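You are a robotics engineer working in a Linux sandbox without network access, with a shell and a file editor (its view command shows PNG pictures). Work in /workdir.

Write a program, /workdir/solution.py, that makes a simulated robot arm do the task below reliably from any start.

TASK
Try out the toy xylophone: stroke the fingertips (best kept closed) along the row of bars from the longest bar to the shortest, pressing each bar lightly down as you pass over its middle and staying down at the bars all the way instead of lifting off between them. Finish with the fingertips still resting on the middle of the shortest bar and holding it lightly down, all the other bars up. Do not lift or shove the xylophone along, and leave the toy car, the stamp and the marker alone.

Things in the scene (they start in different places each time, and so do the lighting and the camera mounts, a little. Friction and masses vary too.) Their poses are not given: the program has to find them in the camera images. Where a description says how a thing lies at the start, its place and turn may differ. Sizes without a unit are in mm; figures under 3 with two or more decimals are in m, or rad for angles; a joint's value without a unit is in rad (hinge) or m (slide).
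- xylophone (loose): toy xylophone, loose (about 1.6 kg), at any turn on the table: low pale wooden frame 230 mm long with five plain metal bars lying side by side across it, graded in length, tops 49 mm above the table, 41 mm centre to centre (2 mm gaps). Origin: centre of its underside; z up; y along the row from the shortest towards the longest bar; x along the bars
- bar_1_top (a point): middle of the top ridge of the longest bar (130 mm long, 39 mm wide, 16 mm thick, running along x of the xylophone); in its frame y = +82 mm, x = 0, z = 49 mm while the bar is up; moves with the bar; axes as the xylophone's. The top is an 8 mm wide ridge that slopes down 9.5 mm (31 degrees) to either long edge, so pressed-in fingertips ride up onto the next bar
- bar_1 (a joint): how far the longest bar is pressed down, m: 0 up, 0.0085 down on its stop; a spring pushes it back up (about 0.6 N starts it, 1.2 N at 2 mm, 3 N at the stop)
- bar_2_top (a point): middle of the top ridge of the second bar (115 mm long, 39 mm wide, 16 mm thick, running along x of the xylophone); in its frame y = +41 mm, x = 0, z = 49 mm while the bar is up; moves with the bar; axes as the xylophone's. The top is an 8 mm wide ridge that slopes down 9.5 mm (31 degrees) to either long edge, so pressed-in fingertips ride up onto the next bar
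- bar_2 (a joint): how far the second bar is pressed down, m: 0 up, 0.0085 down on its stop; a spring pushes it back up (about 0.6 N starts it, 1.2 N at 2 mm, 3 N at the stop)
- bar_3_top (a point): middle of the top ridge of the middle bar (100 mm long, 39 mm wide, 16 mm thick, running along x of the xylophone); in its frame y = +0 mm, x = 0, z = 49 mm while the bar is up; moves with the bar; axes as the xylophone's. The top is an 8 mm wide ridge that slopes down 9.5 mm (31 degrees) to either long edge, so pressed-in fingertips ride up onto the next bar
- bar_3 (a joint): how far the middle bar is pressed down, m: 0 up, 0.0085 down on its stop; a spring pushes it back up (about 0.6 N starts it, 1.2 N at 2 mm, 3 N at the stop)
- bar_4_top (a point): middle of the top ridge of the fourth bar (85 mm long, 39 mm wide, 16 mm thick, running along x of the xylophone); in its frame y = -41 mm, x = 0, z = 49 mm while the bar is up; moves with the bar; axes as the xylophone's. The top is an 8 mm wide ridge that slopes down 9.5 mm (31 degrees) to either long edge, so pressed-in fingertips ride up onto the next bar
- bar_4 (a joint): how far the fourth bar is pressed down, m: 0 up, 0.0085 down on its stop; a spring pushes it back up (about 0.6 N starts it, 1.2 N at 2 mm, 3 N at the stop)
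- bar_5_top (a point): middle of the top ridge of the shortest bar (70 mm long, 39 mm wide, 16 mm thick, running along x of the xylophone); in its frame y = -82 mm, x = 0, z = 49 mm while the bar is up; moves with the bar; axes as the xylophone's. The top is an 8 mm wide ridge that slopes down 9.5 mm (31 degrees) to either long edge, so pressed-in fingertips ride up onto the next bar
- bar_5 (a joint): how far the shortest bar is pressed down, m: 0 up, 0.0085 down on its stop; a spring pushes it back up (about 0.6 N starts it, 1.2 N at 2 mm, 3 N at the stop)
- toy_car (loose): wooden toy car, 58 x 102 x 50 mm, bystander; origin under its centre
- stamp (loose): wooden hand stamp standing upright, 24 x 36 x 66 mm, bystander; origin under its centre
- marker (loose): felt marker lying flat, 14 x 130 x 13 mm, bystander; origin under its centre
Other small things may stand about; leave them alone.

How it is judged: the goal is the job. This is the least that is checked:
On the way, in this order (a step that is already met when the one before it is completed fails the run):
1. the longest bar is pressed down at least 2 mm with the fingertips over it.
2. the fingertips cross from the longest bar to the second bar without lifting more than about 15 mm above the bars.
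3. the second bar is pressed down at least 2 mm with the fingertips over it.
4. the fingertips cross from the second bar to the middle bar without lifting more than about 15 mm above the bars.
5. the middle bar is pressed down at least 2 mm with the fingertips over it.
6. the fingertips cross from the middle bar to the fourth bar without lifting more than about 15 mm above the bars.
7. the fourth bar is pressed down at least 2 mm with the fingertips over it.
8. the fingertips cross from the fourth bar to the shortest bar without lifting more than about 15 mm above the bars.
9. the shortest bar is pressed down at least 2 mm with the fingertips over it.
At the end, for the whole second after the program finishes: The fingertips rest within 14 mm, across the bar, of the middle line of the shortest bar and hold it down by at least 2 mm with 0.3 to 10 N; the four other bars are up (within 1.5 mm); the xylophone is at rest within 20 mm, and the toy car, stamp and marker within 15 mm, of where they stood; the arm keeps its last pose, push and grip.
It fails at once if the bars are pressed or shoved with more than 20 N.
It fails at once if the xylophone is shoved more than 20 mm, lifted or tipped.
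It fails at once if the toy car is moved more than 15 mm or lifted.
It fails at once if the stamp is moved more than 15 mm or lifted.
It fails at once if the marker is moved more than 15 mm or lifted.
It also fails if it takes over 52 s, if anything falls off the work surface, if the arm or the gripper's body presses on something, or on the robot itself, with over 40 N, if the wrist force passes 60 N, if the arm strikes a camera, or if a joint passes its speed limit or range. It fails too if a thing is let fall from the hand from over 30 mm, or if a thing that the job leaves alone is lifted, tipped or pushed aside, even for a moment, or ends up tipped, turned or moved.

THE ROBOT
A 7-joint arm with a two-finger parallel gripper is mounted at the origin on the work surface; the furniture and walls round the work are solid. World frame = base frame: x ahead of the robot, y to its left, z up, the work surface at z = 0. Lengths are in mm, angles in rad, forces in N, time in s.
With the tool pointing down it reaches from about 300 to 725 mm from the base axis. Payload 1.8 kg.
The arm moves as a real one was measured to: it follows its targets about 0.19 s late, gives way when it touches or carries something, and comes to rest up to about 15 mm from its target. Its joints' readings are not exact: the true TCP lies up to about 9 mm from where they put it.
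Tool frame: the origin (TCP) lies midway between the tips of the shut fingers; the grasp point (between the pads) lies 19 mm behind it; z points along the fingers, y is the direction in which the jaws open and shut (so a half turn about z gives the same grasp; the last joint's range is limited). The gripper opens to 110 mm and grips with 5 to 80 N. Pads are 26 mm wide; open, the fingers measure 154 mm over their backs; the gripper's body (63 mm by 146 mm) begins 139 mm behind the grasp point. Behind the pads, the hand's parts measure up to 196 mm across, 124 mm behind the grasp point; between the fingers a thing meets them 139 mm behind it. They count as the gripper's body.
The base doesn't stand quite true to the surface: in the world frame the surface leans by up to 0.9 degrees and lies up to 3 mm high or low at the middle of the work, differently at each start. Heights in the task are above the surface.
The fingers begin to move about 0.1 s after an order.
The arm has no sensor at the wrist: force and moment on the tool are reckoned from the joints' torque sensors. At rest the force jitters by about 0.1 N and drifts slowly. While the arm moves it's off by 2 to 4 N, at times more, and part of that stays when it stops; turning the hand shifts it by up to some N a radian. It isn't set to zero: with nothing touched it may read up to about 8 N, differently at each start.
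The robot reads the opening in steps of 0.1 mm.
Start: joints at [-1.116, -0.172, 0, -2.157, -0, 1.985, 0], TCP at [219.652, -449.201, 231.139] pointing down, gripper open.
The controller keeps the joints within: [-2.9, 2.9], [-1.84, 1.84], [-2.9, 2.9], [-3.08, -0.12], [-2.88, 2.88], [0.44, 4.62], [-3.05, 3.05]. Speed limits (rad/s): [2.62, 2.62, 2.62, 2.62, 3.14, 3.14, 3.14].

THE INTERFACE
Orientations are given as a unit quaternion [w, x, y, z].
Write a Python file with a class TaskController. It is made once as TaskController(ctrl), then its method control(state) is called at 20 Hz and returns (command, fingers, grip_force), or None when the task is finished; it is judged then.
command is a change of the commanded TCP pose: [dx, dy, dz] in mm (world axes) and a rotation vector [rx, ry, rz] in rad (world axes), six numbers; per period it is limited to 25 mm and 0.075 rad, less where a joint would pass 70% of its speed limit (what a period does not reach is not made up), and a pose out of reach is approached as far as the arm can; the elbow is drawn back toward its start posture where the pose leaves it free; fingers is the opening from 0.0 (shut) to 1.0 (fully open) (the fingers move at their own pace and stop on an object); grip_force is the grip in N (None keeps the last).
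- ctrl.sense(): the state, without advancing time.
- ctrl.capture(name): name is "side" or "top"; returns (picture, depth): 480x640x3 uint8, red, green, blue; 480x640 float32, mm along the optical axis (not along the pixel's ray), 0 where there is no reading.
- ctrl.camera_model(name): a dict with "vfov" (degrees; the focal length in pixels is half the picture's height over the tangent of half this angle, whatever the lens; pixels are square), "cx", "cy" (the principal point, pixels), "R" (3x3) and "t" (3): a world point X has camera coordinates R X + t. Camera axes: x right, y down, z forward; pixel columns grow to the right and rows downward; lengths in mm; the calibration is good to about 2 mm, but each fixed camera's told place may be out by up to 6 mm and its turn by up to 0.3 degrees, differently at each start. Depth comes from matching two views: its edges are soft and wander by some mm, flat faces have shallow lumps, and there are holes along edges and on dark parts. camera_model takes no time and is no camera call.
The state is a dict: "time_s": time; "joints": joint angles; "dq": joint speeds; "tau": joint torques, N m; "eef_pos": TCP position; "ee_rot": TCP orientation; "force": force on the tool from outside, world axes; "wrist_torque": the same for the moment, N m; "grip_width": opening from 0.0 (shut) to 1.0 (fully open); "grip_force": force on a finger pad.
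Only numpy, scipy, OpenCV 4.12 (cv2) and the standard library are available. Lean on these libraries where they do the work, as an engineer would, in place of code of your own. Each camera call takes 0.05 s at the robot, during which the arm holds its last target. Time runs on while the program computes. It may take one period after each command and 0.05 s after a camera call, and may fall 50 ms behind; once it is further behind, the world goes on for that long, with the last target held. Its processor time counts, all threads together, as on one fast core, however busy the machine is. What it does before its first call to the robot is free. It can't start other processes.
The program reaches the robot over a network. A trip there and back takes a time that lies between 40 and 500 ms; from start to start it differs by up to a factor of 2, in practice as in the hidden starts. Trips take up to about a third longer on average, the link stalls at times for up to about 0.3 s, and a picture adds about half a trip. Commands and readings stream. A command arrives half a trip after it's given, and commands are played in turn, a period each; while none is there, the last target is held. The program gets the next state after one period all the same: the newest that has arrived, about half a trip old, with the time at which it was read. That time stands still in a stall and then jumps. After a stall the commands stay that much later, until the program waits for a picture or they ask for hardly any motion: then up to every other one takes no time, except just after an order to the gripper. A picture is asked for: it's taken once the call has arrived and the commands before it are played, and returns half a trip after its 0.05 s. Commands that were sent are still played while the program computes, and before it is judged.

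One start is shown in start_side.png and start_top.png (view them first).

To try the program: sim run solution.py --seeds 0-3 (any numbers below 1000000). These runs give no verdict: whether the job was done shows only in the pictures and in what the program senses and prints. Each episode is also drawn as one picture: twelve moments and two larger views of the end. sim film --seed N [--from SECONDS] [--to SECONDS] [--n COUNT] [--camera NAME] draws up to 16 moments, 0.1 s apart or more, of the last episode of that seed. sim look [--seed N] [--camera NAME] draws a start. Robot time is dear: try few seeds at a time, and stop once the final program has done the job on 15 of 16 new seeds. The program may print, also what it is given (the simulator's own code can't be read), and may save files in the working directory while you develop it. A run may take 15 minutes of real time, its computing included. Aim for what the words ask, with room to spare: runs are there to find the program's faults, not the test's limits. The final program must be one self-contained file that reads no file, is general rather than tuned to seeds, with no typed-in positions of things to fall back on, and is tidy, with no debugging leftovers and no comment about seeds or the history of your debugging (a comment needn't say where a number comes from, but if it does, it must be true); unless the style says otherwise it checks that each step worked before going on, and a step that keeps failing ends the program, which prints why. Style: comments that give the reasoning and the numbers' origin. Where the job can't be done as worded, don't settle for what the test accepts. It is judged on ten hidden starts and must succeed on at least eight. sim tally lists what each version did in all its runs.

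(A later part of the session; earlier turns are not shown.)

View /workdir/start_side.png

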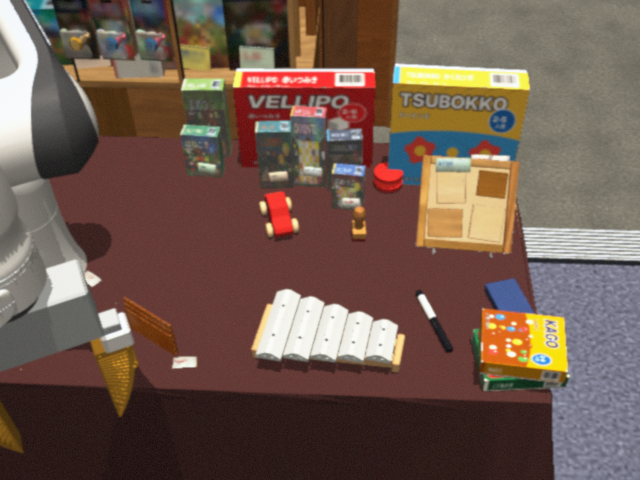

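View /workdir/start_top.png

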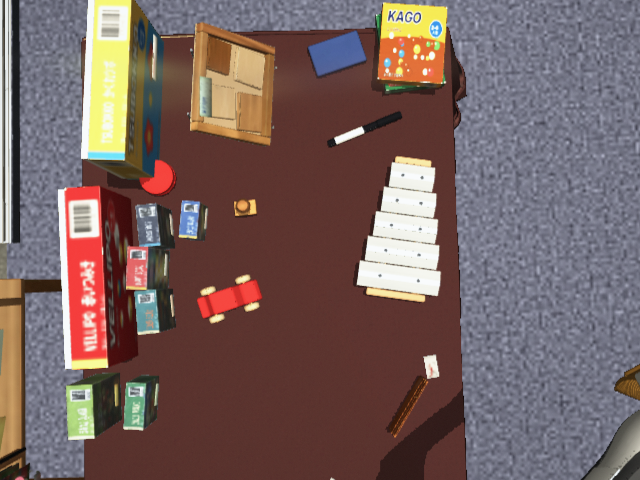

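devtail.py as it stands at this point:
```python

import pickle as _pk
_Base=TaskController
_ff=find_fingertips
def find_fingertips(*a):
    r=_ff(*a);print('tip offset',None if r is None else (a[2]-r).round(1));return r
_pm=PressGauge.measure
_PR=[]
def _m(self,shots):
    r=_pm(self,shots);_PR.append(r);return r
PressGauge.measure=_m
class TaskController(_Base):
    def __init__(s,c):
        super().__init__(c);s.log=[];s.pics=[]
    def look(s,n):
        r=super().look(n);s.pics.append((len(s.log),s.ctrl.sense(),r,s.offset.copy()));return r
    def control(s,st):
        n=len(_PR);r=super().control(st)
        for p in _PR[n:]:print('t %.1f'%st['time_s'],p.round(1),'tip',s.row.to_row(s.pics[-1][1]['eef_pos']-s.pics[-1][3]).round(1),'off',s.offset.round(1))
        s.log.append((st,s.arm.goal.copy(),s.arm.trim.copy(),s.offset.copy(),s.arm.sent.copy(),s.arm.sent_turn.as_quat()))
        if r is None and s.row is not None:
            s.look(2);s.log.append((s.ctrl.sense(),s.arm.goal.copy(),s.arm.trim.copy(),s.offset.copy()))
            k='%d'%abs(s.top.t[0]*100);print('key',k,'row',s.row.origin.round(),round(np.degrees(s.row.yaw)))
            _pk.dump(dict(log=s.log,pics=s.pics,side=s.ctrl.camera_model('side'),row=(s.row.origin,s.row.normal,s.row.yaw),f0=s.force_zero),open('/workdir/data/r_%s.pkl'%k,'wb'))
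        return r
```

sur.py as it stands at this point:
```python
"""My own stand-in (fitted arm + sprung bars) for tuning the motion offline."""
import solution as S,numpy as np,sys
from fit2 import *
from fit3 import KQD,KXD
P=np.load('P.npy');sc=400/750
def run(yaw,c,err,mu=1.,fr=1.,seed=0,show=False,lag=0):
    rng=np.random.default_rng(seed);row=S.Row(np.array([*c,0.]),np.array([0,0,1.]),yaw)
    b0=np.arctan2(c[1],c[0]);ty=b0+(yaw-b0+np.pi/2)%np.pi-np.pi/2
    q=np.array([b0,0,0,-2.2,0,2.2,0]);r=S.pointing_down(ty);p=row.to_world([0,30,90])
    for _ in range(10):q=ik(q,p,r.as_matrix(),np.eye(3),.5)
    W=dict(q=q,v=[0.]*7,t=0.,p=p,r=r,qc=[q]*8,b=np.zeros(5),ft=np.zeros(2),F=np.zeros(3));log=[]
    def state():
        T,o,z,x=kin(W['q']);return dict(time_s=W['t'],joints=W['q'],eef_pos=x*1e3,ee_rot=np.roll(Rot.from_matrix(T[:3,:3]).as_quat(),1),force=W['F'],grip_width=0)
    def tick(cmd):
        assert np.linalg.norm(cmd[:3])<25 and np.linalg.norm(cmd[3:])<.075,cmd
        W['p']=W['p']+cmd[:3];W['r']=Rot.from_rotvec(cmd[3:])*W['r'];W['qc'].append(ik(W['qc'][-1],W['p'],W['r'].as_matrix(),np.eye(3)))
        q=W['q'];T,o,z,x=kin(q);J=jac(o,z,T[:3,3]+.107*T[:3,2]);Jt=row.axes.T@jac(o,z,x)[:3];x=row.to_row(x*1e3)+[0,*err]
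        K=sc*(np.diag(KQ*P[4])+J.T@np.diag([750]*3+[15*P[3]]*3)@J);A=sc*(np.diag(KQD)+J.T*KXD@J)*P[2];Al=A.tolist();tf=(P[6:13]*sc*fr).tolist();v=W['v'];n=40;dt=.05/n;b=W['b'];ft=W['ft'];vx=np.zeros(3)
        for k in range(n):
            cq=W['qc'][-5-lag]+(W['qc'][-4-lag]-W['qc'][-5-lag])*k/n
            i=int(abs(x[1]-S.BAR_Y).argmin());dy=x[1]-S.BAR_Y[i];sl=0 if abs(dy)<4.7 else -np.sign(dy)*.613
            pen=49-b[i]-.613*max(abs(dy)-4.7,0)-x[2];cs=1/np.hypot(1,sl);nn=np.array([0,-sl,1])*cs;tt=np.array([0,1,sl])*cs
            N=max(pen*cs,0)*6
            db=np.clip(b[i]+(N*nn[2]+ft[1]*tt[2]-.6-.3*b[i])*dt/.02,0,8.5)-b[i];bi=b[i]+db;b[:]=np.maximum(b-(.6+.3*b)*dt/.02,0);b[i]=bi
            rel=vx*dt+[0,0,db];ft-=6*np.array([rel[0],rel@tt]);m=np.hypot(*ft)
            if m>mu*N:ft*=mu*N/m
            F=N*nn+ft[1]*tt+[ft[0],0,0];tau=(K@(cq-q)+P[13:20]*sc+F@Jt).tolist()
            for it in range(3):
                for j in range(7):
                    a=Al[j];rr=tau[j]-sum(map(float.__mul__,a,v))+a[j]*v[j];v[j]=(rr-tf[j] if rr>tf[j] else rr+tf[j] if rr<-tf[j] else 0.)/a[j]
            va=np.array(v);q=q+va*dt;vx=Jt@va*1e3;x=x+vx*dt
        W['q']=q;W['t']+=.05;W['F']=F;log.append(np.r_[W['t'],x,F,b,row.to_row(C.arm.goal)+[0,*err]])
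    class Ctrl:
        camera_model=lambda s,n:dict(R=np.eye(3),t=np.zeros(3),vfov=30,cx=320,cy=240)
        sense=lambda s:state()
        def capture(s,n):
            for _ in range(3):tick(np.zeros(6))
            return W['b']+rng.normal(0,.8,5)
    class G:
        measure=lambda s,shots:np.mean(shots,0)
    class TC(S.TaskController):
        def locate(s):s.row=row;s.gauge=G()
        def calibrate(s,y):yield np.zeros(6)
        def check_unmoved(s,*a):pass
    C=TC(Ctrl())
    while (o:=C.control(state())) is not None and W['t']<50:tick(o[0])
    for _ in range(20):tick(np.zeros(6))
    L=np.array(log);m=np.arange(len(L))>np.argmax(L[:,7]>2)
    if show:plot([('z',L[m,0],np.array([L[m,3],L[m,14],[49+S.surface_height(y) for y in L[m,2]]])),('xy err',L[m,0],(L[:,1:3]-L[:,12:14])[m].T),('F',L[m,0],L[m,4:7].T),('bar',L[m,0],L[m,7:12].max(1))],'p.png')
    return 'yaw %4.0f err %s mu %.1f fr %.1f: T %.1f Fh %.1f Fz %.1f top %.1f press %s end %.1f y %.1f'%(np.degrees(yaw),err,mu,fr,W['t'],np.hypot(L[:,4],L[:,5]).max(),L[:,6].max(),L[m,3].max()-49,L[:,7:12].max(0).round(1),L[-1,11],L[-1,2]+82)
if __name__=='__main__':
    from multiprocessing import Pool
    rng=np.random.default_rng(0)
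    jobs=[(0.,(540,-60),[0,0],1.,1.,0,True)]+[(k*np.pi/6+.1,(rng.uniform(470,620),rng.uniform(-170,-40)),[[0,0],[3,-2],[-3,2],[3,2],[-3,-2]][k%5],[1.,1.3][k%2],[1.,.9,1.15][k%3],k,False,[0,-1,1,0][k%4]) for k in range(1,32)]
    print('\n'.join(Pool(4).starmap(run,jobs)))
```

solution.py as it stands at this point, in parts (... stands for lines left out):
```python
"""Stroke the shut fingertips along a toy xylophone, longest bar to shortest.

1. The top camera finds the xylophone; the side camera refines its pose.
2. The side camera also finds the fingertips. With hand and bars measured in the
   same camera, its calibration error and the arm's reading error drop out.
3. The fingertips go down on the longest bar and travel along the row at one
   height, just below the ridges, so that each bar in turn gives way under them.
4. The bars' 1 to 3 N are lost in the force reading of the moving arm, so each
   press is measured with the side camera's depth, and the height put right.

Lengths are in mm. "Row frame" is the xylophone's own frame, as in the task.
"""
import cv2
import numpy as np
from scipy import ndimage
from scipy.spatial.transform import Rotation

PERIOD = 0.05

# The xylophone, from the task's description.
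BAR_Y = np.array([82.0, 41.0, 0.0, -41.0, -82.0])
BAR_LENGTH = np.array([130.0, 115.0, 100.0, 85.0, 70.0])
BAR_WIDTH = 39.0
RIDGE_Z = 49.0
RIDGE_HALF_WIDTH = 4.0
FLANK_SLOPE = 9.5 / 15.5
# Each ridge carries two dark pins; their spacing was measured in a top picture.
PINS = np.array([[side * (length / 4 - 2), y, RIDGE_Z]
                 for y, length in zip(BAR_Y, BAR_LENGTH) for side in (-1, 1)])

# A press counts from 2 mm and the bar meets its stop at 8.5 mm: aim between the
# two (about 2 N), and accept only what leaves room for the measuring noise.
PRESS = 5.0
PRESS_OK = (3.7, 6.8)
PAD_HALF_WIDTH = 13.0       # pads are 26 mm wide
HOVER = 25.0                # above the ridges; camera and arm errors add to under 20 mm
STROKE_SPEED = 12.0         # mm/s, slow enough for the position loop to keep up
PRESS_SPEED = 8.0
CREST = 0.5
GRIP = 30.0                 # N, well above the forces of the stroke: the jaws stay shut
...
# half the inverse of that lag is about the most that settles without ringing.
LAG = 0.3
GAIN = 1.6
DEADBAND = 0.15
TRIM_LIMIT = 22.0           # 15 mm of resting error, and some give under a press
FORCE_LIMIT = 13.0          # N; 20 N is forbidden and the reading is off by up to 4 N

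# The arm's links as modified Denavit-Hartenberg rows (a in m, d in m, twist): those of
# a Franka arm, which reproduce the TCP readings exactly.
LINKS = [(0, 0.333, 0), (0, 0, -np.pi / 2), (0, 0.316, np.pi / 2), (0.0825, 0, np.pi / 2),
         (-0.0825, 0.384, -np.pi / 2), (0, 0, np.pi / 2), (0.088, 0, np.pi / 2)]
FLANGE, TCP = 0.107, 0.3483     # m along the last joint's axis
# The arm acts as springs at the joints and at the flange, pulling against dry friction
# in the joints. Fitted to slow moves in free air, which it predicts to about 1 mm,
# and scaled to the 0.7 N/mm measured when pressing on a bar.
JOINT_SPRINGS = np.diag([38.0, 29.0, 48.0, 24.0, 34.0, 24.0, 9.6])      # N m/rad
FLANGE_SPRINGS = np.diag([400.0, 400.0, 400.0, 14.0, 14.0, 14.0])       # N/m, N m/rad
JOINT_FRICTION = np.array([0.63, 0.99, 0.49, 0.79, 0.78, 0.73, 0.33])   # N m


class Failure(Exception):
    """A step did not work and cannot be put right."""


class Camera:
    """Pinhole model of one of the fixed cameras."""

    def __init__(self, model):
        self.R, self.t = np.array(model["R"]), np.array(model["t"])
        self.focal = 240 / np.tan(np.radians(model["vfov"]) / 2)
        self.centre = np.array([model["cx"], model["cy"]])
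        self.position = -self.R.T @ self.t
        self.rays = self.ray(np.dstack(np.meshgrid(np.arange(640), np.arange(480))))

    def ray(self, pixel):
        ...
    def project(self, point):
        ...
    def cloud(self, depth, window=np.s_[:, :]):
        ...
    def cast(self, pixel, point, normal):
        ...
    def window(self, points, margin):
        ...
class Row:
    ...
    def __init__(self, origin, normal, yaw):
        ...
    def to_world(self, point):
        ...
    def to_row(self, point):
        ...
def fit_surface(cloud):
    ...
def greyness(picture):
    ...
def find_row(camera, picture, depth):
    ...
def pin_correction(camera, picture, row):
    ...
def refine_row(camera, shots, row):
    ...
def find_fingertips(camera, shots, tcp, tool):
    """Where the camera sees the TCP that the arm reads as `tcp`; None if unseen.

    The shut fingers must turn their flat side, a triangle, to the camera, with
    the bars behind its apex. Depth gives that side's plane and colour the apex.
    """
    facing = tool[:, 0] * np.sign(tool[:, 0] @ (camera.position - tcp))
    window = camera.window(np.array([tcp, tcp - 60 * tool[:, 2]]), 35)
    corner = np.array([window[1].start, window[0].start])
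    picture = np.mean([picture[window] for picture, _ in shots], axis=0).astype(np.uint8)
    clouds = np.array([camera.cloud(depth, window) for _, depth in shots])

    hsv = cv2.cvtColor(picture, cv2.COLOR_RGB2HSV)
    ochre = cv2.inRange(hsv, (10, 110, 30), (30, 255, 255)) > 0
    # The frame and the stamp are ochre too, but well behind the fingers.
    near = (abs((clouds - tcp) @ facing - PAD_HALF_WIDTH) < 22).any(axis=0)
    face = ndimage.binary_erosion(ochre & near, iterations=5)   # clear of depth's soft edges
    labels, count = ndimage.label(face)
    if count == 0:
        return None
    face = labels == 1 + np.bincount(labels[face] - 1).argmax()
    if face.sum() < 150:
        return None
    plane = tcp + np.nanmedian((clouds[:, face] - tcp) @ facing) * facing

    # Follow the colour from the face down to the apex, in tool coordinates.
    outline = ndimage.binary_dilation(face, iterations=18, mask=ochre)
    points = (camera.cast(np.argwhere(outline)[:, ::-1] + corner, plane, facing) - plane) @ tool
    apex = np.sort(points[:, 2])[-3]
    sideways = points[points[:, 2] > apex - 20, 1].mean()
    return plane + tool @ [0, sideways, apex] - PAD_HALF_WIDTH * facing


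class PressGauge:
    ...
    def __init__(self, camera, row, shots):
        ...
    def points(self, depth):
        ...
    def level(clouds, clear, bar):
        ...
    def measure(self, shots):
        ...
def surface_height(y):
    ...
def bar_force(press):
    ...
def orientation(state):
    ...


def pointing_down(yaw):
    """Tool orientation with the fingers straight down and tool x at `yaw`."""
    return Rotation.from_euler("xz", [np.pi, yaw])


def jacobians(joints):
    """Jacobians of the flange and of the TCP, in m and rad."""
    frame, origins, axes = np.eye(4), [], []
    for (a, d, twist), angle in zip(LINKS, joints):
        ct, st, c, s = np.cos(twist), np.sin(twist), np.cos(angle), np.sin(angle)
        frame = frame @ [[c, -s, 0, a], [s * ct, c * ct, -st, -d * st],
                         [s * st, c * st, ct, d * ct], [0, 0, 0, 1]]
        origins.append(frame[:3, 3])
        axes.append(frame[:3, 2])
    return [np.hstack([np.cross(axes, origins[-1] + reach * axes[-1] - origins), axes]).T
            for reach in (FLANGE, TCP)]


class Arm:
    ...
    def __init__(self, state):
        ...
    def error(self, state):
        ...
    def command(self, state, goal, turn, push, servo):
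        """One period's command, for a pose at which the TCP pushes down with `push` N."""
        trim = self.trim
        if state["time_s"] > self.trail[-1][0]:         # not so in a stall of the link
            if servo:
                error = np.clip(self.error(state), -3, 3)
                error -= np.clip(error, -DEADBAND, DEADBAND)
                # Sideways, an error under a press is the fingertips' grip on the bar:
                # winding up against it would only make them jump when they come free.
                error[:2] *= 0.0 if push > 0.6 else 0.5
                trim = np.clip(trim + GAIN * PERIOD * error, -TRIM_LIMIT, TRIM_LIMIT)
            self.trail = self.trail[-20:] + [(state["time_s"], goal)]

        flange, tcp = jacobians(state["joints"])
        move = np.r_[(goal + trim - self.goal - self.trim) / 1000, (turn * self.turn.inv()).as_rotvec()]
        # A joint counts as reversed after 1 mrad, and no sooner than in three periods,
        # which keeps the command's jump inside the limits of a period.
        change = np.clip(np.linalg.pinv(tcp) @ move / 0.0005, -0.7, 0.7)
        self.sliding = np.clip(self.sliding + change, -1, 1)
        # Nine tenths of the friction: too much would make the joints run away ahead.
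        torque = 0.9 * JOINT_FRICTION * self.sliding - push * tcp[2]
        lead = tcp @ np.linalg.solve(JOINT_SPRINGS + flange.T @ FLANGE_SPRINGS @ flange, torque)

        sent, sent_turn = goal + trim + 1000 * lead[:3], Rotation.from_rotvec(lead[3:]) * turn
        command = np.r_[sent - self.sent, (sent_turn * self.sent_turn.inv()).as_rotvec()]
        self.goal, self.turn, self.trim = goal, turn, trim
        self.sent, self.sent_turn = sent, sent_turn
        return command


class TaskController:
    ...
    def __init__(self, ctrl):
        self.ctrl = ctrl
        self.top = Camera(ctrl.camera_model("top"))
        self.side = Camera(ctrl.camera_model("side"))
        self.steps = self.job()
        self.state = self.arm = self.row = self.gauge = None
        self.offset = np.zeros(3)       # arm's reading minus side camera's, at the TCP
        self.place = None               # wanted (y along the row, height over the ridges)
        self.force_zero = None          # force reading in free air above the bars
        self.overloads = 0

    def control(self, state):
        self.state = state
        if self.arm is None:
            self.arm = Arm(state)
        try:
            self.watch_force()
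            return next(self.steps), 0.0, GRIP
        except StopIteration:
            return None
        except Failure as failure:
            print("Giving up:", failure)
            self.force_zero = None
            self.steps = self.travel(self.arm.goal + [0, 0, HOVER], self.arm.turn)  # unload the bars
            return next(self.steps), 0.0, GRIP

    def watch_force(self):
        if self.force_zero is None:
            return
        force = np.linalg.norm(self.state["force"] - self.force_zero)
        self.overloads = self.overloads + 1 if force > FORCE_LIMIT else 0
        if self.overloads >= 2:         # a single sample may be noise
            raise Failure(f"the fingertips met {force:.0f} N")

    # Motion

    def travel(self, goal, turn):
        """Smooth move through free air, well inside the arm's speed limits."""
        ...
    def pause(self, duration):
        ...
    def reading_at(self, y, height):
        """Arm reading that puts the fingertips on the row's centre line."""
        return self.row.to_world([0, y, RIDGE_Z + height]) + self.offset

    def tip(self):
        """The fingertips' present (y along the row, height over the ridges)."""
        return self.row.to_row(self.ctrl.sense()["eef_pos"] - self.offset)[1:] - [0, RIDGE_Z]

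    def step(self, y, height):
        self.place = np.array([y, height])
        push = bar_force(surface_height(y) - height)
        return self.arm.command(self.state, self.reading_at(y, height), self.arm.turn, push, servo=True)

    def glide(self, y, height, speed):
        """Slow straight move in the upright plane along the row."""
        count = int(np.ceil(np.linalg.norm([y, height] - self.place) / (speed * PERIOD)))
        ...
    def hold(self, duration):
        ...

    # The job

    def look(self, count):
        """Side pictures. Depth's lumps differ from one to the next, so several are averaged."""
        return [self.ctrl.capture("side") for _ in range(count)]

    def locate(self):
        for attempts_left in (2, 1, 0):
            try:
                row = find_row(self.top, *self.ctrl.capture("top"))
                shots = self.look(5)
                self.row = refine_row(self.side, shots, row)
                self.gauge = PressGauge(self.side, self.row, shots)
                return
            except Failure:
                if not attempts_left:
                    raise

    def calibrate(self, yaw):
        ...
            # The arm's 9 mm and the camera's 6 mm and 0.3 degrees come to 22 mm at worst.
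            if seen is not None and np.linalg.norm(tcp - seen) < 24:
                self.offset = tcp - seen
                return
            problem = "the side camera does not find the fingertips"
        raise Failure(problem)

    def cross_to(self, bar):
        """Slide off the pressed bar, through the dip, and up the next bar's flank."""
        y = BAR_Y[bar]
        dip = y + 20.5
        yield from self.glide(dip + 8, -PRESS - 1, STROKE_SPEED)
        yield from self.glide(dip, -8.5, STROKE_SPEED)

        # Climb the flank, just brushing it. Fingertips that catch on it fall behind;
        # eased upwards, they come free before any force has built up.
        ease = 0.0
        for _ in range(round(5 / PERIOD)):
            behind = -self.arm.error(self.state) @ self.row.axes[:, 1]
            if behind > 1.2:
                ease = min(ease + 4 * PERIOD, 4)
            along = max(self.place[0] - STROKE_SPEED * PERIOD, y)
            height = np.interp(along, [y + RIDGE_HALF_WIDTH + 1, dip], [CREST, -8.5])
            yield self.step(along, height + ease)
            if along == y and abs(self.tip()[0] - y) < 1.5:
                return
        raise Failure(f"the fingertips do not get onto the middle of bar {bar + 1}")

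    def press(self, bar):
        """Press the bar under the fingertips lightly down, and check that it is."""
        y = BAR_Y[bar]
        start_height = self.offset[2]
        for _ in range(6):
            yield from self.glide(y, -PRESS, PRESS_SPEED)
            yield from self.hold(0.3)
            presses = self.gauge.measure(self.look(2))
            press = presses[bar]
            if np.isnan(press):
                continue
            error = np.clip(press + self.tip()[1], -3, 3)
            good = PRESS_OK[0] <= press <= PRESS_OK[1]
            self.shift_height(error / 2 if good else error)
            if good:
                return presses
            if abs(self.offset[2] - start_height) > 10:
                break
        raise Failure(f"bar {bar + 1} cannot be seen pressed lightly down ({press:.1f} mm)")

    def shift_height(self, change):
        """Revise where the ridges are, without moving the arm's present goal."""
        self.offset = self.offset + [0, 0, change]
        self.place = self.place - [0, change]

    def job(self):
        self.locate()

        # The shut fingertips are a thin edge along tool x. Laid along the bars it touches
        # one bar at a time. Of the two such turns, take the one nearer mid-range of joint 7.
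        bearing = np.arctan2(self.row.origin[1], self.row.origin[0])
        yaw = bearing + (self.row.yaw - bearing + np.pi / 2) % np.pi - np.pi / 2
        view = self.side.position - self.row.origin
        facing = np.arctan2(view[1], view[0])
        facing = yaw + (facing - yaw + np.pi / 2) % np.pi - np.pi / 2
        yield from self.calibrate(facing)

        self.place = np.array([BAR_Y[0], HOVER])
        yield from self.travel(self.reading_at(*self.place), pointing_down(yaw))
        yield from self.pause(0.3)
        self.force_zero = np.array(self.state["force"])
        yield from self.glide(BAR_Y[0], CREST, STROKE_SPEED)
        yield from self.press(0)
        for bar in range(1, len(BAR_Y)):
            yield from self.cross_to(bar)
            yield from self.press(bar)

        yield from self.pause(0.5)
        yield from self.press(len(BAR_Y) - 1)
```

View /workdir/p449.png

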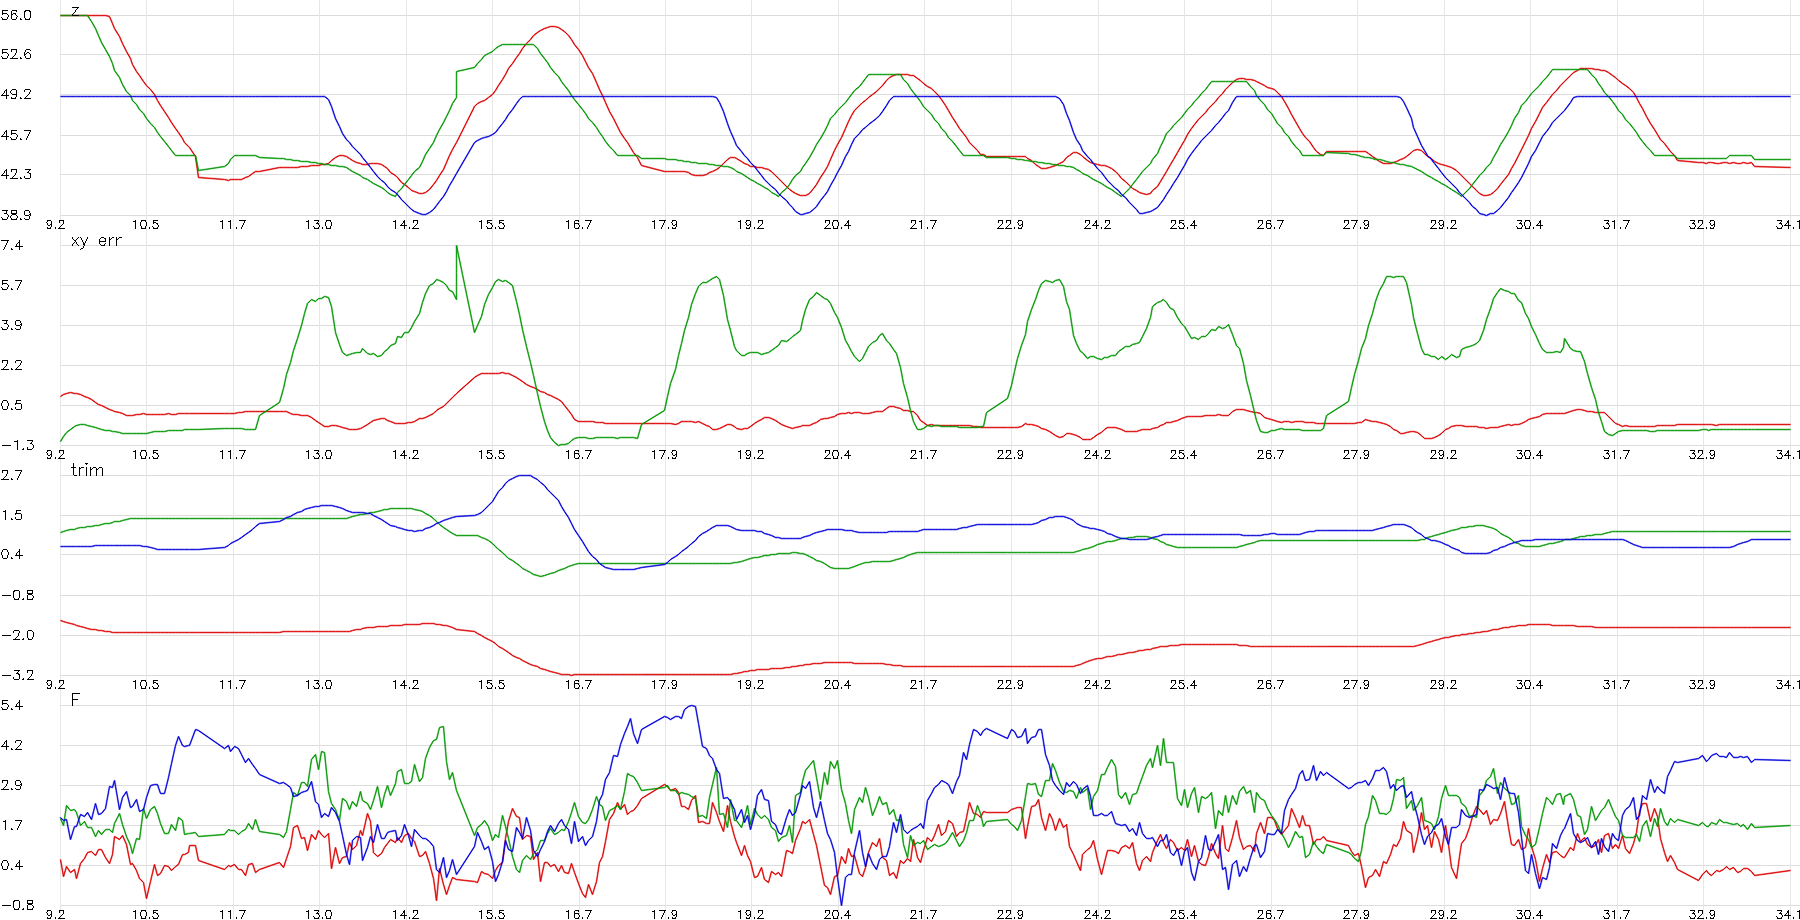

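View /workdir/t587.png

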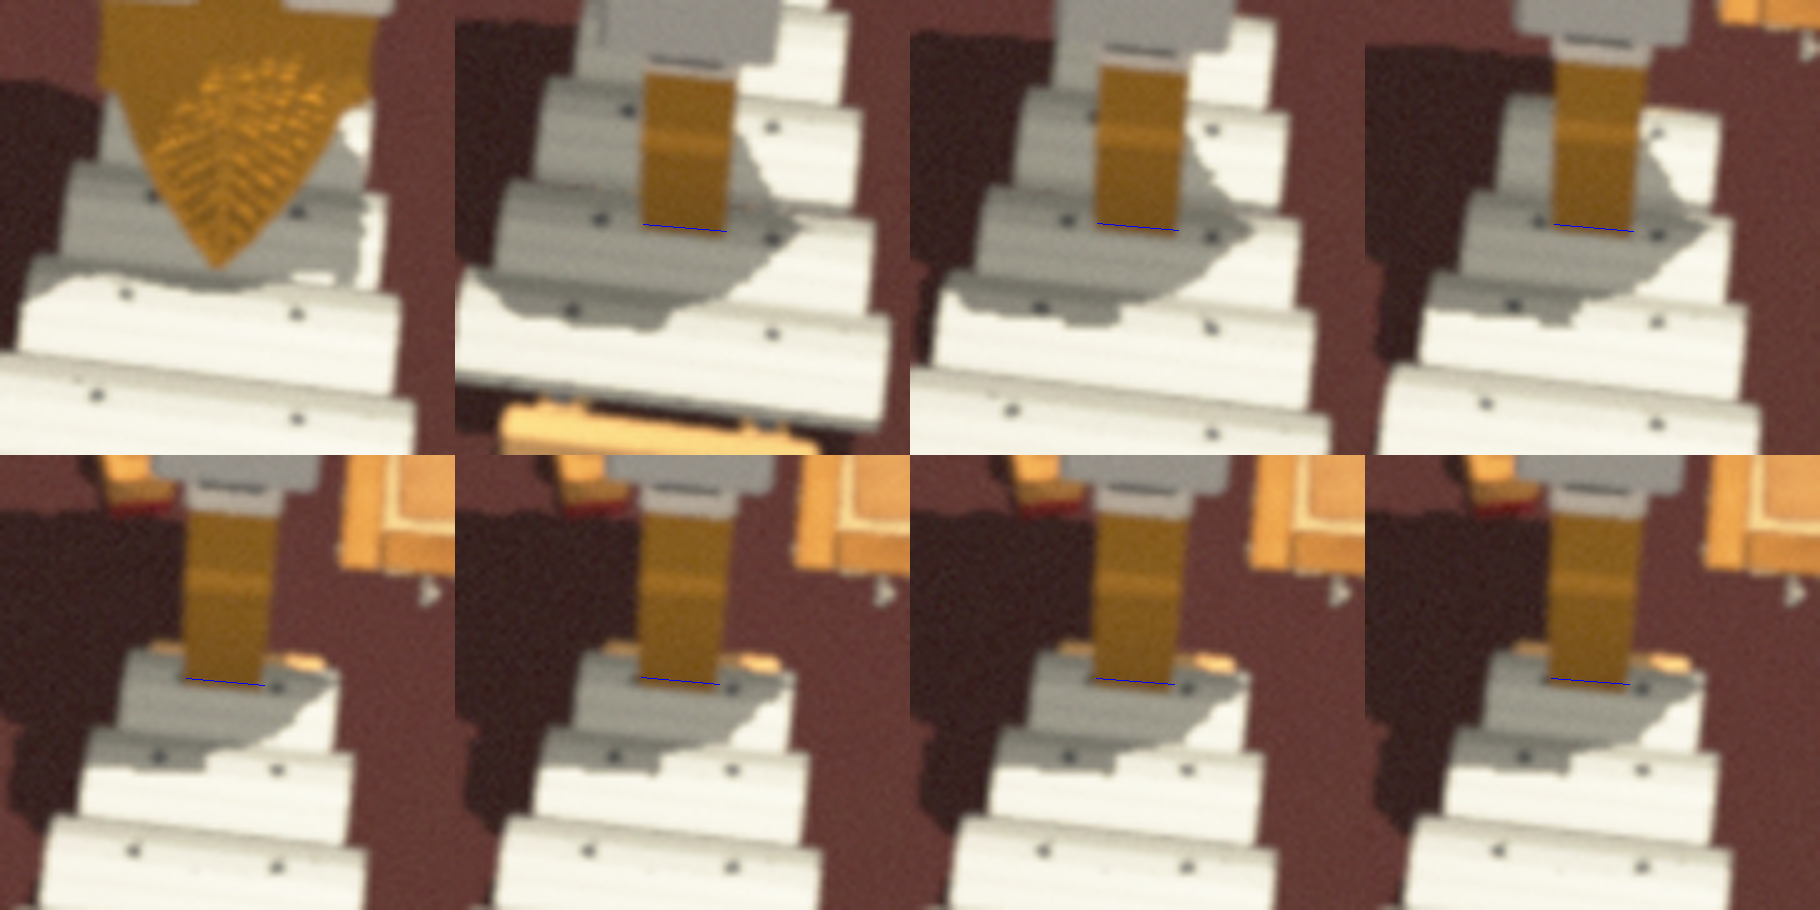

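```bash
cd /workdir; cat > v7.py <<'E'
import solution as S,pickle,numpy as np
src=open('solution.py').read().replace("    apex = np.sort(points[:, 2])[-3]\n","""    apex = np.sort(points[:, 2])[-3]
    a=camera.cast(camera.project(plane)+[[0,0],[1,0],[0,1]],plane,facing);A=np.linalg.norm(np.cross(a[1]-a[0],a[2]-a[0]))
    print(A,[round(apex-np.sort(points[:,2])[-int(k/A):].mean(),2) for k in (100,150,200,300)],face.sum(),np.median(hsv[face],0))
""")
exec(src)
for k in(449,587):
    d=pickle.load(open('data/r_%d.pkl'%k,'rb'));i,st,sh,o=d['pics'][1]
    print(st['eef_pos']-find_fingertips(Camera(d['side']),sh,st['eef_pos'],orientation(st).as_matrix()))
    dt=np.diff([l[0]['time_s'] for l in d['log']]).round(3);print(dict(zip(*map(np.ndarray.tolist,np.unique(dt,return_counts=True)))))
    j=np.flatnonzero(dt==0);print(j,dt[j[-1]-10:j[-1]+8])
E
python3 v7.py; ls -la data
```

```text
3.672098505069579 [np.float64(4.55), np.float64(6.32), np.float64(7.95), np.float64(10.6)] 1163 [ 18. 188. 140.]
[ 0.99588788 -4.00527682  4.71250941]
{0.0: 5, 0.008: 1, 0.017: 1, 0.033: 10, 0.042: 151, 0.05: 288, 0.058: 132, 0.067: 16, 0.083: 1, 0.1: 1, 0.117: 1, 0.267: 1, 0.292: 1, 0.3: 1, 0.308: 1, 0.317: 1, 0.325: 1, 0.375: 1, 0.517: 1, 0.525: 1, 0.8: 1}
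[122 263 264 265 266] [0.042 0.05  0.05  0.05  0.05  0.042 0.05  0.    0.    0.    0.    0.267
 0.042 0.05  0.042 0.058 0.058 0.042]
3.6020198548556492 [np.float64(3.97), np.float64(5.83), np.float64(7.44), np.float64(10.18)] 1244 [ 18. 199. 145.]
[ 1.72134462 -5.06665604  7.36703391]
{0.0: 2, 0.008: 1, 0.033: 7, 0.042: 165, 0.05: 259, 0.058: 152, 0.067: 11, 0.092: 1, 0.1: 1, 0.117: 1, 0.292: 2, 0.3: 1, 0.308: 1, 0.325: 2, 0.425: 1, 0.475: 1, 0.592: 1, 0.8: 1}
[275 310] [0.042 0.05  0.05  0.05  0.05  0.058 0.292 0.05  0.05  0.033 0.    0.117
 0.042 0.042 0.058 0.042 0.067 0.042]
total 273432
drwxr-xr-x 2 agent agent     4096 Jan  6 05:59 .
drwxr-xr-x 4 agent agent     4096 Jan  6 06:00 ..
-rw-r--r-- 1 agent agent 47775050 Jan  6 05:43 e1_449.pkl
-rw-r--r-- 1 agent agent   620008 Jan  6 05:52 e2_587.pkl
-rw-r--r-- 1 agent agent  8603242 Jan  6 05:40 g0_449.pkl
-rw-r--r-- 1 agent agent  8603242 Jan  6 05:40 g1_109.pkl
-rw-r--r-- 1 agent agent  8603242 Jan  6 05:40 g2_587.pkl
-rw-r--r-- 1 agent agent  8603242 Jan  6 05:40 g3_507.pkl
-rw-r--r-- 1 agent agent  8603242 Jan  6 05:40 g4_255.pkl
-rw-r--r-- 1 agent agent  8603242 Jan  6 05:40 g5_318.pkl
-rw-r--r-- 1 agent agent 54272225 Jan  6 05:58 r_449.pkl
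-rw-r--r-- 1 agent agent 67108864 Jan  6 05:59 r_507.pkl
-rw-r--r-- 1 agent agent 58568128 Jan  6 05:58 r_587.pkl
```

```bash
cd /workdir; python3 - <<'E'
s=open('solution.py').read()
def rep(a,b):
    global s
    assert s.count(a)==1,a
    s=s.replace(a,b)
def between(a,b,new):
    global s
    i=s.index(a);j=s.index(b,i) if b else len(s);s=s[:i]+new+s[j:]
between("3. The fingertips go down","Lengths are in mm",'''3. The fingertips press the longest bar, then follow the bars' contour: off the ridge,
   through the dip, brushing up the next flank, and down again on the next ridge.
   They grip too well to be dragged up a flank while pressing: on its 31 degrees
   that takes some 10 N sideways, enough to risk shoving the toy.
4. The bars' 1 to 3 N are lost in the force reading of the moving arm, so each
   press is measured with the side camera's depth, and the height put right.

''')
rep("BAR_WIDTH = 39.0\n","BAR_WIDTH = 39.0\nBAR_PITCH = 41.0\n")
between("# A press counts from","# The arm's links",'''# Heights of the fingertips, relative to the untouched ridges.
HOVER = 25.0                # clears the bars even before the camera and arm errors are known
CREST = 0.5                 # on reaching a ridge: level with it, given the height's noise
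DIP = -7.5                  # between two bars, whose edges lie at -9.5
PRESS = 5.0                 # midway between the 2 mm that count and the stop at 8.5; about 2 N
PRESS_OK = (3.7, 7.2)       # inside those two by twice the noise of the measurement, or more

STROKE_SPEED = 12.0         # mm/s; with the arm's lag, a catch is noticed within 4 mm
PRESS_SPEED = 8.0           # mm/s
PAD_HALF_WIDTH = 13.0       # pads are 26 mm wide
GRIP = 30.0                 # N, well above the forces of the stroke: the jaws stay shut
FORCE_LIMIT = 13.0          # N; 20 N is forbidden and the reading is off by 4 N or more

# Position loop. The arm is 0.19 s late and the link adds about 0.1 s; a gain of
# half the inverse of that lag is about the most that settles without ringing.
LAG = 0.3
GAIN = 1.6
DEADBAND = 0.15             # keeps the loop from hunting against the joints' friction
TRIM_LIMIT = 15.0           # the arm's greatest resting error

''')
rep('''put right."""


class Camera''','''put right."""


class Overload(Failure):
    """The fingertips met more force than the job can explain."""


class Camera''')
between("    apex = np.sort(points","    return plane + tool",'''    # The apex itself is blurred, so take the centroid of the last 150 square mm. Touching
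    # the bars showed the point that makes contact to lie 8.5 mm beyond that centroid.
    cell = camera.cast(camera.project(plane) + [[0, 0], [1, 0], [0, 1]], plane, facing)
    pixel_area = np.linalg.norm(np.cross(cell[1] - cell[0], cell[2] - cell[0]))
    _, sideways, along = points[np.argsort(points[:, 2])[-round(150 / pixel_area):]].mean(axis=0)
''')
rep("[0, sideways, apex]","[0, sideways, along + 8.5]")
rep("        self.overloads = 0\n\n    def control","        self.overloads = 0              # successive readings over the force limit\n\n    def control")
between("    def control(self","    def watch_force",'''    def control(self, state):
        stalled = self.state is not None and state["time_s"] <= self.state["time_s"]
        self.state = state
        if self.arm is None:
            self.arm = Arm(state)
        if stalled:                     # no news from the arm: do not move on blind
            return np.zeros(6), 0.0, GRIP
        try:
            self.watch_force()
            return next(self.steps), 0.0, GRIP
        except StopIteration:
            return None
        except Overload as failure:
            print("Backing off and giving up:", failure)
            self.force_zero = None
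            self.steps = self.travel(self.arm.goal + [0, 0, HOVER], self.arm.turn)
            return next(self.steps), 0.0, GRIP
        except Failure as failure:
            print("Giving up:", failure)
            return None

''')
rep('raise Failure(f"the fingertips met','raise Overload(f"the fingertips met')
between("        trim = self.trim\n","        flange, tcp = jac",'''        trim = self.trim
        if servo:
            error = np.clip(self.error(state), -3, 3)
            error -= np.clip(error, -DEADBAND, DEADBAND)
            # Sideways, an error at a bar is the fingertips' grip on it: winding up
            # against that would only make them jump when they come free.
            error[:2] *= 0.0 if push > 0.6 else 0.5
            trim = np.clip(trim + GAIN * PERIOD * error, -TRIM_LIMIT, TRIM_LIMIT)
        self.trail = self.trail[-20:] + [(state["time_s"], goal)]

''')
rep("    def step(self, y, height):\n",'    def step(self, y, height):\n        """Command for one period of the stroke."""\n')
rep("    def locate(self):\n",'    def locate(self):\n        """Find the xylophone and record its untouched bars, with the arm out of the way."""\n')
between("    def cross_to(",None,'''    def cross_to(self, bar):
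        """Slide off the pressed bar, through the dip, and up onto the next bar's ridge."""
        y = BAR_Y[bar]
        dip = y + BAR_PITCH / 2
        # At the depth of the press until the bar has come back up, then down its flank.
        yield from self.glide(dip + 8, -PRESS - 1, STROKE_SPEED)
        yield from self.glide(dip, DIP, STROKE_SPEED)

        # Climb the next flank, just brushing it. Fingertips that catch on it fall behind;
        # eased upwards, they come free before much force has built up.
        ease = 0.0
        for _ in range(round(5 / PERIOD)):
            along = max(self.place[0] - STROKE_SPEED * PERIOD, y)
            behind = -self.arm.error(self.state) @ self.row.axes[:, 1]
            if behind > 1.5:
                ease = min(ease + 4 * PERIOD, 4 if along == y else 2)
            height = np.interp(along, [y + RIDGE_HALF_WIDTH + 1, dip], [CREST, DIP])
            yield self.step(along, height + ease)
            if along == y and abs(self.tip()[0] - y) < 1.5:
                return
        raise Failure(f"the fingertips do not get onto the middle of bar {bar + 1}")

    def press(self, bar, pictures=2):
        """Press the bar under the fingertips until it is seen lightly down; return the pictures."""
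        start_height = self.offset[2]
        for _ in range(6):
            yield from self.glide(BAR_Y[bar], -PRESS, PRESS_SPEED)
            yield from self.hold(0.3)
            shots = self.look(pictures)
            press = self.gauge.measure(shots)[bar]
            if np.isnan(press):
                continue
            # The bar is as far down as the fingertips are; any difference is an error in
            # the height taken for the ridges. A small one is half noise, so heed half of it.
            good = PRESS_OK[0] <= press <= PRESS_OK[1]
            change = np.clip(press + self.tip()[1], -3, 3) * (0.5 if good else 1.0)
            self.offset = self.offset + [0, 0, change]
            self.place = self.place - [0, change]       # the same point, in the new terms
            if good:
                return shots
            if abs(self.offset[2] - start_height) > 10:
                break
        raise Failure(f"bar {bar + 1} is not seen lightly down (last measured: {press:.1f} mm)")

    def finish(self):
        """Let the arm settle on the shortest bar, and check what must hold at the end."""
        last = len(BAR_Y) - 1
        yield from self.hold(0.5)
        shots = yield from self.press(last, pictures=4)
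        presses = self.gauge.measure(shots)
        moved = pin_correction(self.side, np.mean([picture for picture, _ in shots], axis=0), self.row)
        if moved is not None and np.linalg.norm(moved) > 8:
            raise Failure(f"the xylophone has moved by {np.linalg.norm(moved):.0f} mm")
        if abs(self.tip()[0] - BAR_Y[last]) > 8:
            raise Failure("the fingertips have slipped off the middle of the shortest bar")
        if np.any(presses[:last] > 2.0):        # the 1.5 mm allowed, and the noise
            raise Failure(f"another bar is still down (presses: {presses.round(1)} mm)")
        print(f"Done: the shortest bar is held {presses[last]:.1f} mm down.")

    def job(self):
        self.locate()

        # The shut fingertips are a thin edge along tool x. Laid along the bars it touches
        # one bar at a time. Of the two such turns, take the one nearer mid-range of joint 7,
        # and likewise the nearer of the two that show the camera the fingers' flat side.
        yaw = nearest_half_turn(self.row.yaw, np.arctan2(self.row.origin[1], self.row.origin[0]))
        view = self.side.position - self.row.origin
        yield from self.calibrate(nearest_half_turn(np.arctan2(view[1], view[0]), bearing))

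        self.place = np.array([BAR_Y[0], HOVER])
        yield from self.travel(self.reading_at(*self.place), pointing_down(yaw))
        yield from self.pause(0.3)
        self.force_zero = np.array(self.state["force"])
        yield from self.glide(BAR_Y[0], CREST, STROKE_SPEED)
        yield from self.press(0)
        for bar in range(1, len(BAR_Y)):
            yield from self.cross_to(bar)
            yield from self.press(bar)
        yield from self.finish()
''')
rep('''        # and likewise the nearer of the two that show the camera the fingers' flat side.
        yaw = nearest_half_turn(self.row.yaw, np.arctan2(self.row.origin[1], self.row.origin[0]))''','''        # and then the nearer of the two that show the camera the fingers' flat side.
        yaw = nearest_half_turn(self.row.yaw, np.arctan2(self.row.origin[1], self.row.origin[0]))''')
rep("view[0]), bearing))","view[0]), yaw))")
rep("def jacobians(",'''def nearest_half_turn(angle, reference):
    """`angle` give or take half turns, as near to `reference` as it gets."""
    return reference + (angle - reference + np.pi / 2) % np.pi - np.pi / 2


def jacobians(''')
rep("# clears the bars even before the camera and arm errors are known","# more than the camera's and the arm's height errors together")
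rep("# inside those two by twice the noise of the measurement, or more","# inside those two by twice the measurement's noise of 0.6")
open('solution.py','w').write(s)
s=open('devtail.py').read()
s=s.replace("s.ctrl.sense(),r,s.offset","s.ctrl.sense(),[(a,b if len(s.pics)<2 else None) for a,b in r[:(5 if len(s.pics)<2 else 1)]],s.offset")
s=s.replace("s.look(2);","s.look(1);")
open('devtail.py','w').write(s)
s=open('sur.py').read()
s=s.replace("        def check_unmoved(s,*a):pass\n","        def finish(s):\n            yield from s.hold(.5);yield from s.press(4,4)\n")
open('sur.py','w').write(s)
E
OMP_NUM_THREADS=1 python3 sur.py | awk '{print}' | cut -c1-130 | head -34; rm data/r_*; cat solution.py devtail.py > dev.py; sim run dev.py --seeds 2,4,5,0 || sim run dev.py --seeds 4-5
```

```text
yaw    0 err [0, 0] mu 1.0 fr 1.0: T 26.7 Fh 2.2 Fz 2.2 top 0.4 press [5.  4.7 4.9 5.2 4.8] end 4.8 y -0.1
yaw   36 err [3, -2] mu 1.3 fr 0.9: T 27.9 Fh 3.3 Fz 2.6 top 1.0 press [6.7 6.2 5.8 5.5 4.7] end 4.7 y 3.4
yaw   66 err [-3, 2] mu 1.0 fr 1.1: T 28.3 Fh 2.7 Fz 2.8 top 2.9 press [6.5 6.2 4.8 7.3 5.4] end 5.4 y -4.0
yaw   96 err [3, 2] mu 1.3 fr 1.0: T 27.9 Fh 3.0 Fz 2.4 top 0.9 press [5.5 5.7 5.2 6.1 5.3] end 5.3 y 2.9
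yaw  126 err [-3, -2] mu 1.0 fr 0.9: T 27.0 Fh 2.7 Fz 2.7 top 1.5 press [7.  6.5 6.1 5.9 5.3] end 5.3 y -4.0
yaw  156 err [0, 0] mu 1.3 fr 1.1: T 28.6 Fh 3.1 Fz 2.5 top 1.2 press [4.8 5.3 5.6 6.1 5.1] end 5.1 y -0.1
yaw  186 err [3, -2] mu 1.0 fr 1.0: T 27.4 Fh 2.1 Fz 2.6 top 1.1 press [6.7 4.6 5.1 5.1 5. ] end 5.0 y 2.2
yaw  216 err [-3, 2] mu 1.3 fr 0.9: T 28.3 Fh 2.6 Fz 2.5 top 0.4 press [5.3 6.2 5.9 5.8 5.2] end 5.2 y -3.3
yaw  246 err [3, 2] mu 1.0 fr 1.1: T 28.4 Fh 2.2 Fz 2.5 top 1.1 press [6.1 5.4 5.3 6.3 5.2] end 5.2 y 2.4
yaw  276 err [-3, -2] mu 1.3 fr 1.0: T 26.9 Fh 2.6 Fz 2.6 top -0.0 press [6.4 6.1 5.4 5.7 5.5] end 5.5 y -2.6
yaw  306 err [0, 0] mu 1.0 fr 0.9: T 26.5 Fh 2.1 Fz 2.2 top 0.3 press [5.2 5.3 5.4 5.3 5.2] end 5.2 y -0.7
yaw  336 err [3, -2] mu 1.3 fr 1.1: T 28.0 Fh 3.4 Fz 2.6 top -0.0 press [6.8 5.9 5.6 5.1 5.3] end 5.3 y 2.7
yaw  366 err [-3, 2] mu 1.0 fr 1.0: T 28.0 Fh 2.3 Fz 2.3 top 1.7 press [5.3 4.9 5.2 5.5 5.4] end 5.2 y -3.8
yaw  396 err [3, 2] mu 1.3 fr 0.9: T 28.0 Fh 2.9 Fz 2.3 top 0.7 press [4.5 5.2 5.5 5.6 4.9] end 4.9 y 3.5
yaw  426 err [-3, -2] mu 1.0 fr 1.1: T 28.0 Fh 2.3 Fz 2.6 top 1.5 press [6.7 5.4 5.7 5.5 4.7] end 4.7 y -3.7
yaw  456 err [0, 0] mu 1.3 fr 1.0: T 28.5 Fh 3.1 Fz 2.5 top 3.5 press [6.  6.2 6.2 6.1 5.3] end 5.3 y -1.2
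yaw  486 err [3, -2] mu 1.0 fr 0.9: T 28.6 Fh 2.7 Fz 2.7 top 1.1 press [6.9 6.5 6.2 6.2 4.7] end 4.7 y 3.0
yaw  516 err [-3, 2] mu 1.3 fr 1.1: T 29.6 Fh 3.1 Fz 2.4 top 2.0 press [5.9 5.  4.9 5.9 5.4] end 5.4 y -3.3
yaw  546 err [3, 2] mu 1.0 fr 1.0: T 27.4 Fh 2.2 Fz 2.2 top 0.6 press [5.2 5.2 5.3 5.  4.9] end 4.9 y 2.3
yaw  576 err [-3, -2] mu 1.3 fr 0.9: T 27.1 Fh 2.8 Fz 2.6 top 0.4 press [6.6 6.2 6.  5.7 5.9] end 5.9 y -4.0
yaw  606 err [0, 0] mu 1.0 fr 1.1: T 28.5 Fh 2.5 Fz 2.8 top 0.9 press [5.5 5.3 6.1 7.2 6. ] end 6.0 y -1.2
yaw  636 err [3, -2] mu 1.3 fr 1.0: T 26.6 Fh 3.0 Fz 2.6 top 0.6 press [6.5 5.8 4.9 4.8 4.7] end 4.7 y 2.9
yaw  666 err [-3, 2] mu 1.0 fr 0.9: T 27.6 Fh 2.1 Fz 2.3 top 1.1 press [5.7 5.7 5.4 5.4 4.7] end 4.7 y -4.0
yaw  696 err [3, 2] mu 1.3 fr 1.1: T 28.4 Fh 2.9 Fz 2.4 top 0.6 press [5.9 5.3 5.2 5.3 5.1] end 5.1 y 2.9
yaw  726 err [-3, -2] mu 1.0 fr 1.0: T 28.0 Fh 2.6 Fz 2.7 top 1.7 press [6.5 5.7 6.5 5.9 5.5] end 5.5 y -3.7
yaw  756 err [0, 0] mu 1.3 fr 0.9: T 28.0 Fh 3.1 Fz 2.4 top 2.0 press [5.6 5.5 6.1 6.  5.2] end 5.2 y -0.5
yaw  786 err [3, -2] mu 1.0 fr 1.1: T 29.3 Fh 3.0 Fz 3.0 top 2.1 press [8.1 7.7 7.  7.1 6. ] end 6.0 y 2.7
yaw  816 err [-3, 2] mu 1.3 fr 1.0: T 28.6 Fh 3.3 Fz 2.6 top 2.0 press [6.6 6.1 5.6 5.7 5. ] end 5.0 y -3.9
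yaw  846 err [3, 2] mu 1.0 fr 0.9: T 30.2 Fh 2.6 Fz 2.7 top 1.0 press [5.4 6.9 6.4 6.1 5.7] end 5.7 y 1.9
yaw  876 err [-3, -2] mu 1.3 fr 1.1: T 26.8 Fh 3.3 Fz 2.5 top 1.5 press [6.4 5.1 5.1 5.  4.4] end 4.4 y -2.7
yaw  906 err [0, 0] mu 1.0 fr 1.0: T 26.5 Fh 2.1 Fz 2.3 top 1.3 press [5.5 4.5 4.6 4.8 4.5] end 4.5 y -0.7
yaw  936 err [3, -2] mu 1.3 fr 0.9: T 26.5 Fh 2.7 Fz 2.6 top 0.2 press [6.7 6.  5.3 5.3 4.7] end 4.7 y 2.6
seed 2: ran (37.79 s, 0.12 s of it while the program computed)
  peaks (forces smoothed over 0.04 s; joint_speed as a share of its limit): {'wrist_N': 4.81, 'joint_speed': 0.29}
  printed:
    tip offset [ 1.6 -8.2 -2.4]
    t 12.0 [ 7.5 -0.1  0.5  0.3 -0.3] tip [ 0.9 80.3 43.6] off [ 1.6 -8.2 -0.3]
    t 13.0 [ 6.9  0.   0.   0.3 -0.3] tip [ 0.8 80.5 42.4] off [ 1.6 -8.2 -0.1]
    t 18.2 [-0.7  6.4  0.1  0.4 -0.3] tip [-0.6 40.4 43.7] off [ 1.6 -8.2  0.5]
    t 23.4 [-0.5 -0.3  6.3  0.2 -0.2] tip [-1.1 -2.4 43.2] off [ 1.6 -8.2  0.8]
    t 28.9 [ 0.2  0.6 -0.2  6.4 -0.2] tip [ -1.1 -43.6  43.3] off [ 1.6 -8.2  1.1]
    t 34.3 [-0.9 -1.2 -0.9 -0.9  5.3] tip [ -1.  -84.2  43. ] off [ 1.6 -8.2  0.8]
    Done: the shortest bar is held 5.9 mm down.
    t 35.5 [-1.7 -0.7 -0.8 -0.1  5.9] tip [ -1.  -84.1  43.4] off [ 1.6 -8.2  0.9]
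    t 35.5 [-1.7 -0.7 -0.8 -0.1  5.9] tip [ -1.  -84.1  43.4] off [ 1.6 -8.2  0.9]
    key 507 row [540. -48.   1.] -2
seed 4: ran (35.15 s, 0.24 s of it while the program computed)
  peaks (forces smoothed over 0.04 s; joint_speed as a share of its limit): {'wrist_N': 3.27, 'joint_speed': 0.32}
  printed:
    tip offset [ 6.2 -0.4 -0.2]
    t 11.8 [ 7.2  0.2 -0.7  0.1  0.1] tip [-0.1 82.4 44. ] off [ 6.2 -0.4  0.9]
    t 17.1 [-0.3  6.6  0.5 -0.1 -0.3] tip [ 1. 39. 44.] off [ 6.2 -0.4  1.7]
    t 22.0 [-0.2 -0.1  4.6  0.3 -1. ] tip [ 0.8 -1.1 44. ] off [ 6.2 -0.4  1.5]
    t 26.9 [-0.7 -0.4 -0.6  4.7 -1. ] tip [  0.4 -42.1  43.7] off [ 6.2 -0.4  1.1]
    t 31.9 [-0.2  0.2  0.2  0.9  5. ] tip [  0.4 -83.   43.8] off [ 6.2 -0.4  1.1]
    Done: the shortest bar is held 4.0 mm down.
    t 33.0 [-0.3 -0.3 -0.3 -0.4  4. ] tip [  0.4 -83.1  43.9] off [ 6.2 -0.4  0.5]
    t 33.0 [-0.3 -0.3 -0.3 -0.4  4. ] tip [  0.4 -83.1  43.9] off [ 6.2 -0.4  0.5]
    key 255 row [476. -93.   5.] -135
seed 5: ran (34.56 s, 0.07 s of it while the program computed)
  peaks (forces smoothed over 0.04 s; joint_speed as a share of its limit): {'wrist_N': 3.59, 'joint_speed': 0.25}
  printed:
    tip offset [ 7.1 -2.5 -3.9]
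    t 10.0 [ 5.8 -0.  -0.2  0.   0.1] tip [ 0.  81.6 43.7] off [ 7.1 -2.5 -3.6]
    t 15.1 [-0.1  6.1 -0.6  0.1 -0.2] tip [-0.1 39.8 43.8] off [ 7.1 -2.5 -3.1]
    t 20.1 [-0.5 -0.4  5.7 -0.5 -0.1] tip [-0.3 -1.4 44. ] off [ 7.1 -2.5 -2.8]
    t 25.2 [-1.2 -0.5 -0.   6.3 -0.3] tip [ -0.1 -43.6  43.8] off [ 7.1 -2.5 -2.3]
    t 30.3 [-0.5 -0.2 -0.7 -0.6  6.1] tip [ -0.1 -83.5  43.8] off [ 7.1 -2.5 -1.9]
    t 31.5 [-0.3 -0.4 -0.2 -0.2  7.3] tip [ -0.1 -83.5  43.3] off [ 7.1 -2.5 -0.2]
    Done: the shortest bar is held 5.2 mm down.
    t 32.6 [-0.2 -0.6 -0.4 -0.6  5.2] tip [ -0.2 -83.7  42.8] off [ 7.1 -2.5 -0.7]
    t 32.6 [-0.2 -0.6 -0.4 -0.6  5.2] tip [ -0.2 -83.7  42.8] off [ 7.1 -2.5 -0.7]
    key 318 row [ 568. -173.    2.] 90
seed 0: ran (35.49 s, 0.19 s of it while the program computed)
  peaks (forces smoothed over 0.04 s; joint_speed as a share of its limit): {'wrist_N': 2.91, 'joint_speed': 0.37}
  printed:
    tip offset [ 7.1 -7.1  1.7]
    t 10.2 [ 8.1  0.6  0.2 -0.5 -0.3] tip [ 0.1 81.  43.6] off [ 7.1 -7.1  4.4]
    t 11.2 [ 6.   0.2  0.8  0.4 -0. ] tip [ 0.1 81.  43.1] off [ 7.1 -7.1  4.5]
    t 16.2 [ 0.1  5.3  0.5 -0.3 -0.3] tip [ 0.3 40.1 43.7] off [ 7.1 -7.1  4.5]
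    t 21.2 [ 0.2  0.1  6.8  0.6 -0.2] tip [ 0.1 -1.1 43.4] off [ 7.1 -7.1  5.1]
    t 26.6 [ 0.6  0.2  0.6  5.8 -0.8] tip [  0.4 -42.   43.4] off [ 7.1 -7.1  5.2]
    t 32.0 [0.1 0.2 0.2 0.1 5.2] tip [  0.5 -83.1  43.5] off [ 7.1 -7.1  5.1]
    Done: the shortest bar is held 4.8 mm down.
    t 33.2 [-0.2  0.4  0.9  0.2  4.8] tip [  0.5 -83.1  43.6] off [ 7.1 -7.1  4.8]
    t 33.2 [-0.2  0.4  0.9  0.2  4.8] tip [  0.5 -83.1  43.6] off [ 7.1 -7.1  4.8]
    key 109 row [513. -60.   1.] 130
seed 0 drawn, picture: /workdir/pics/film_16_0.png
seed 2 drawn, picture: /workdir/pics/film_16_2.png
seed 4 drawn, picture: /workdir/pics/film_16_4.png
seed 5 drawn, picture: /workdir/pics/film_16_5.png
4 run
```

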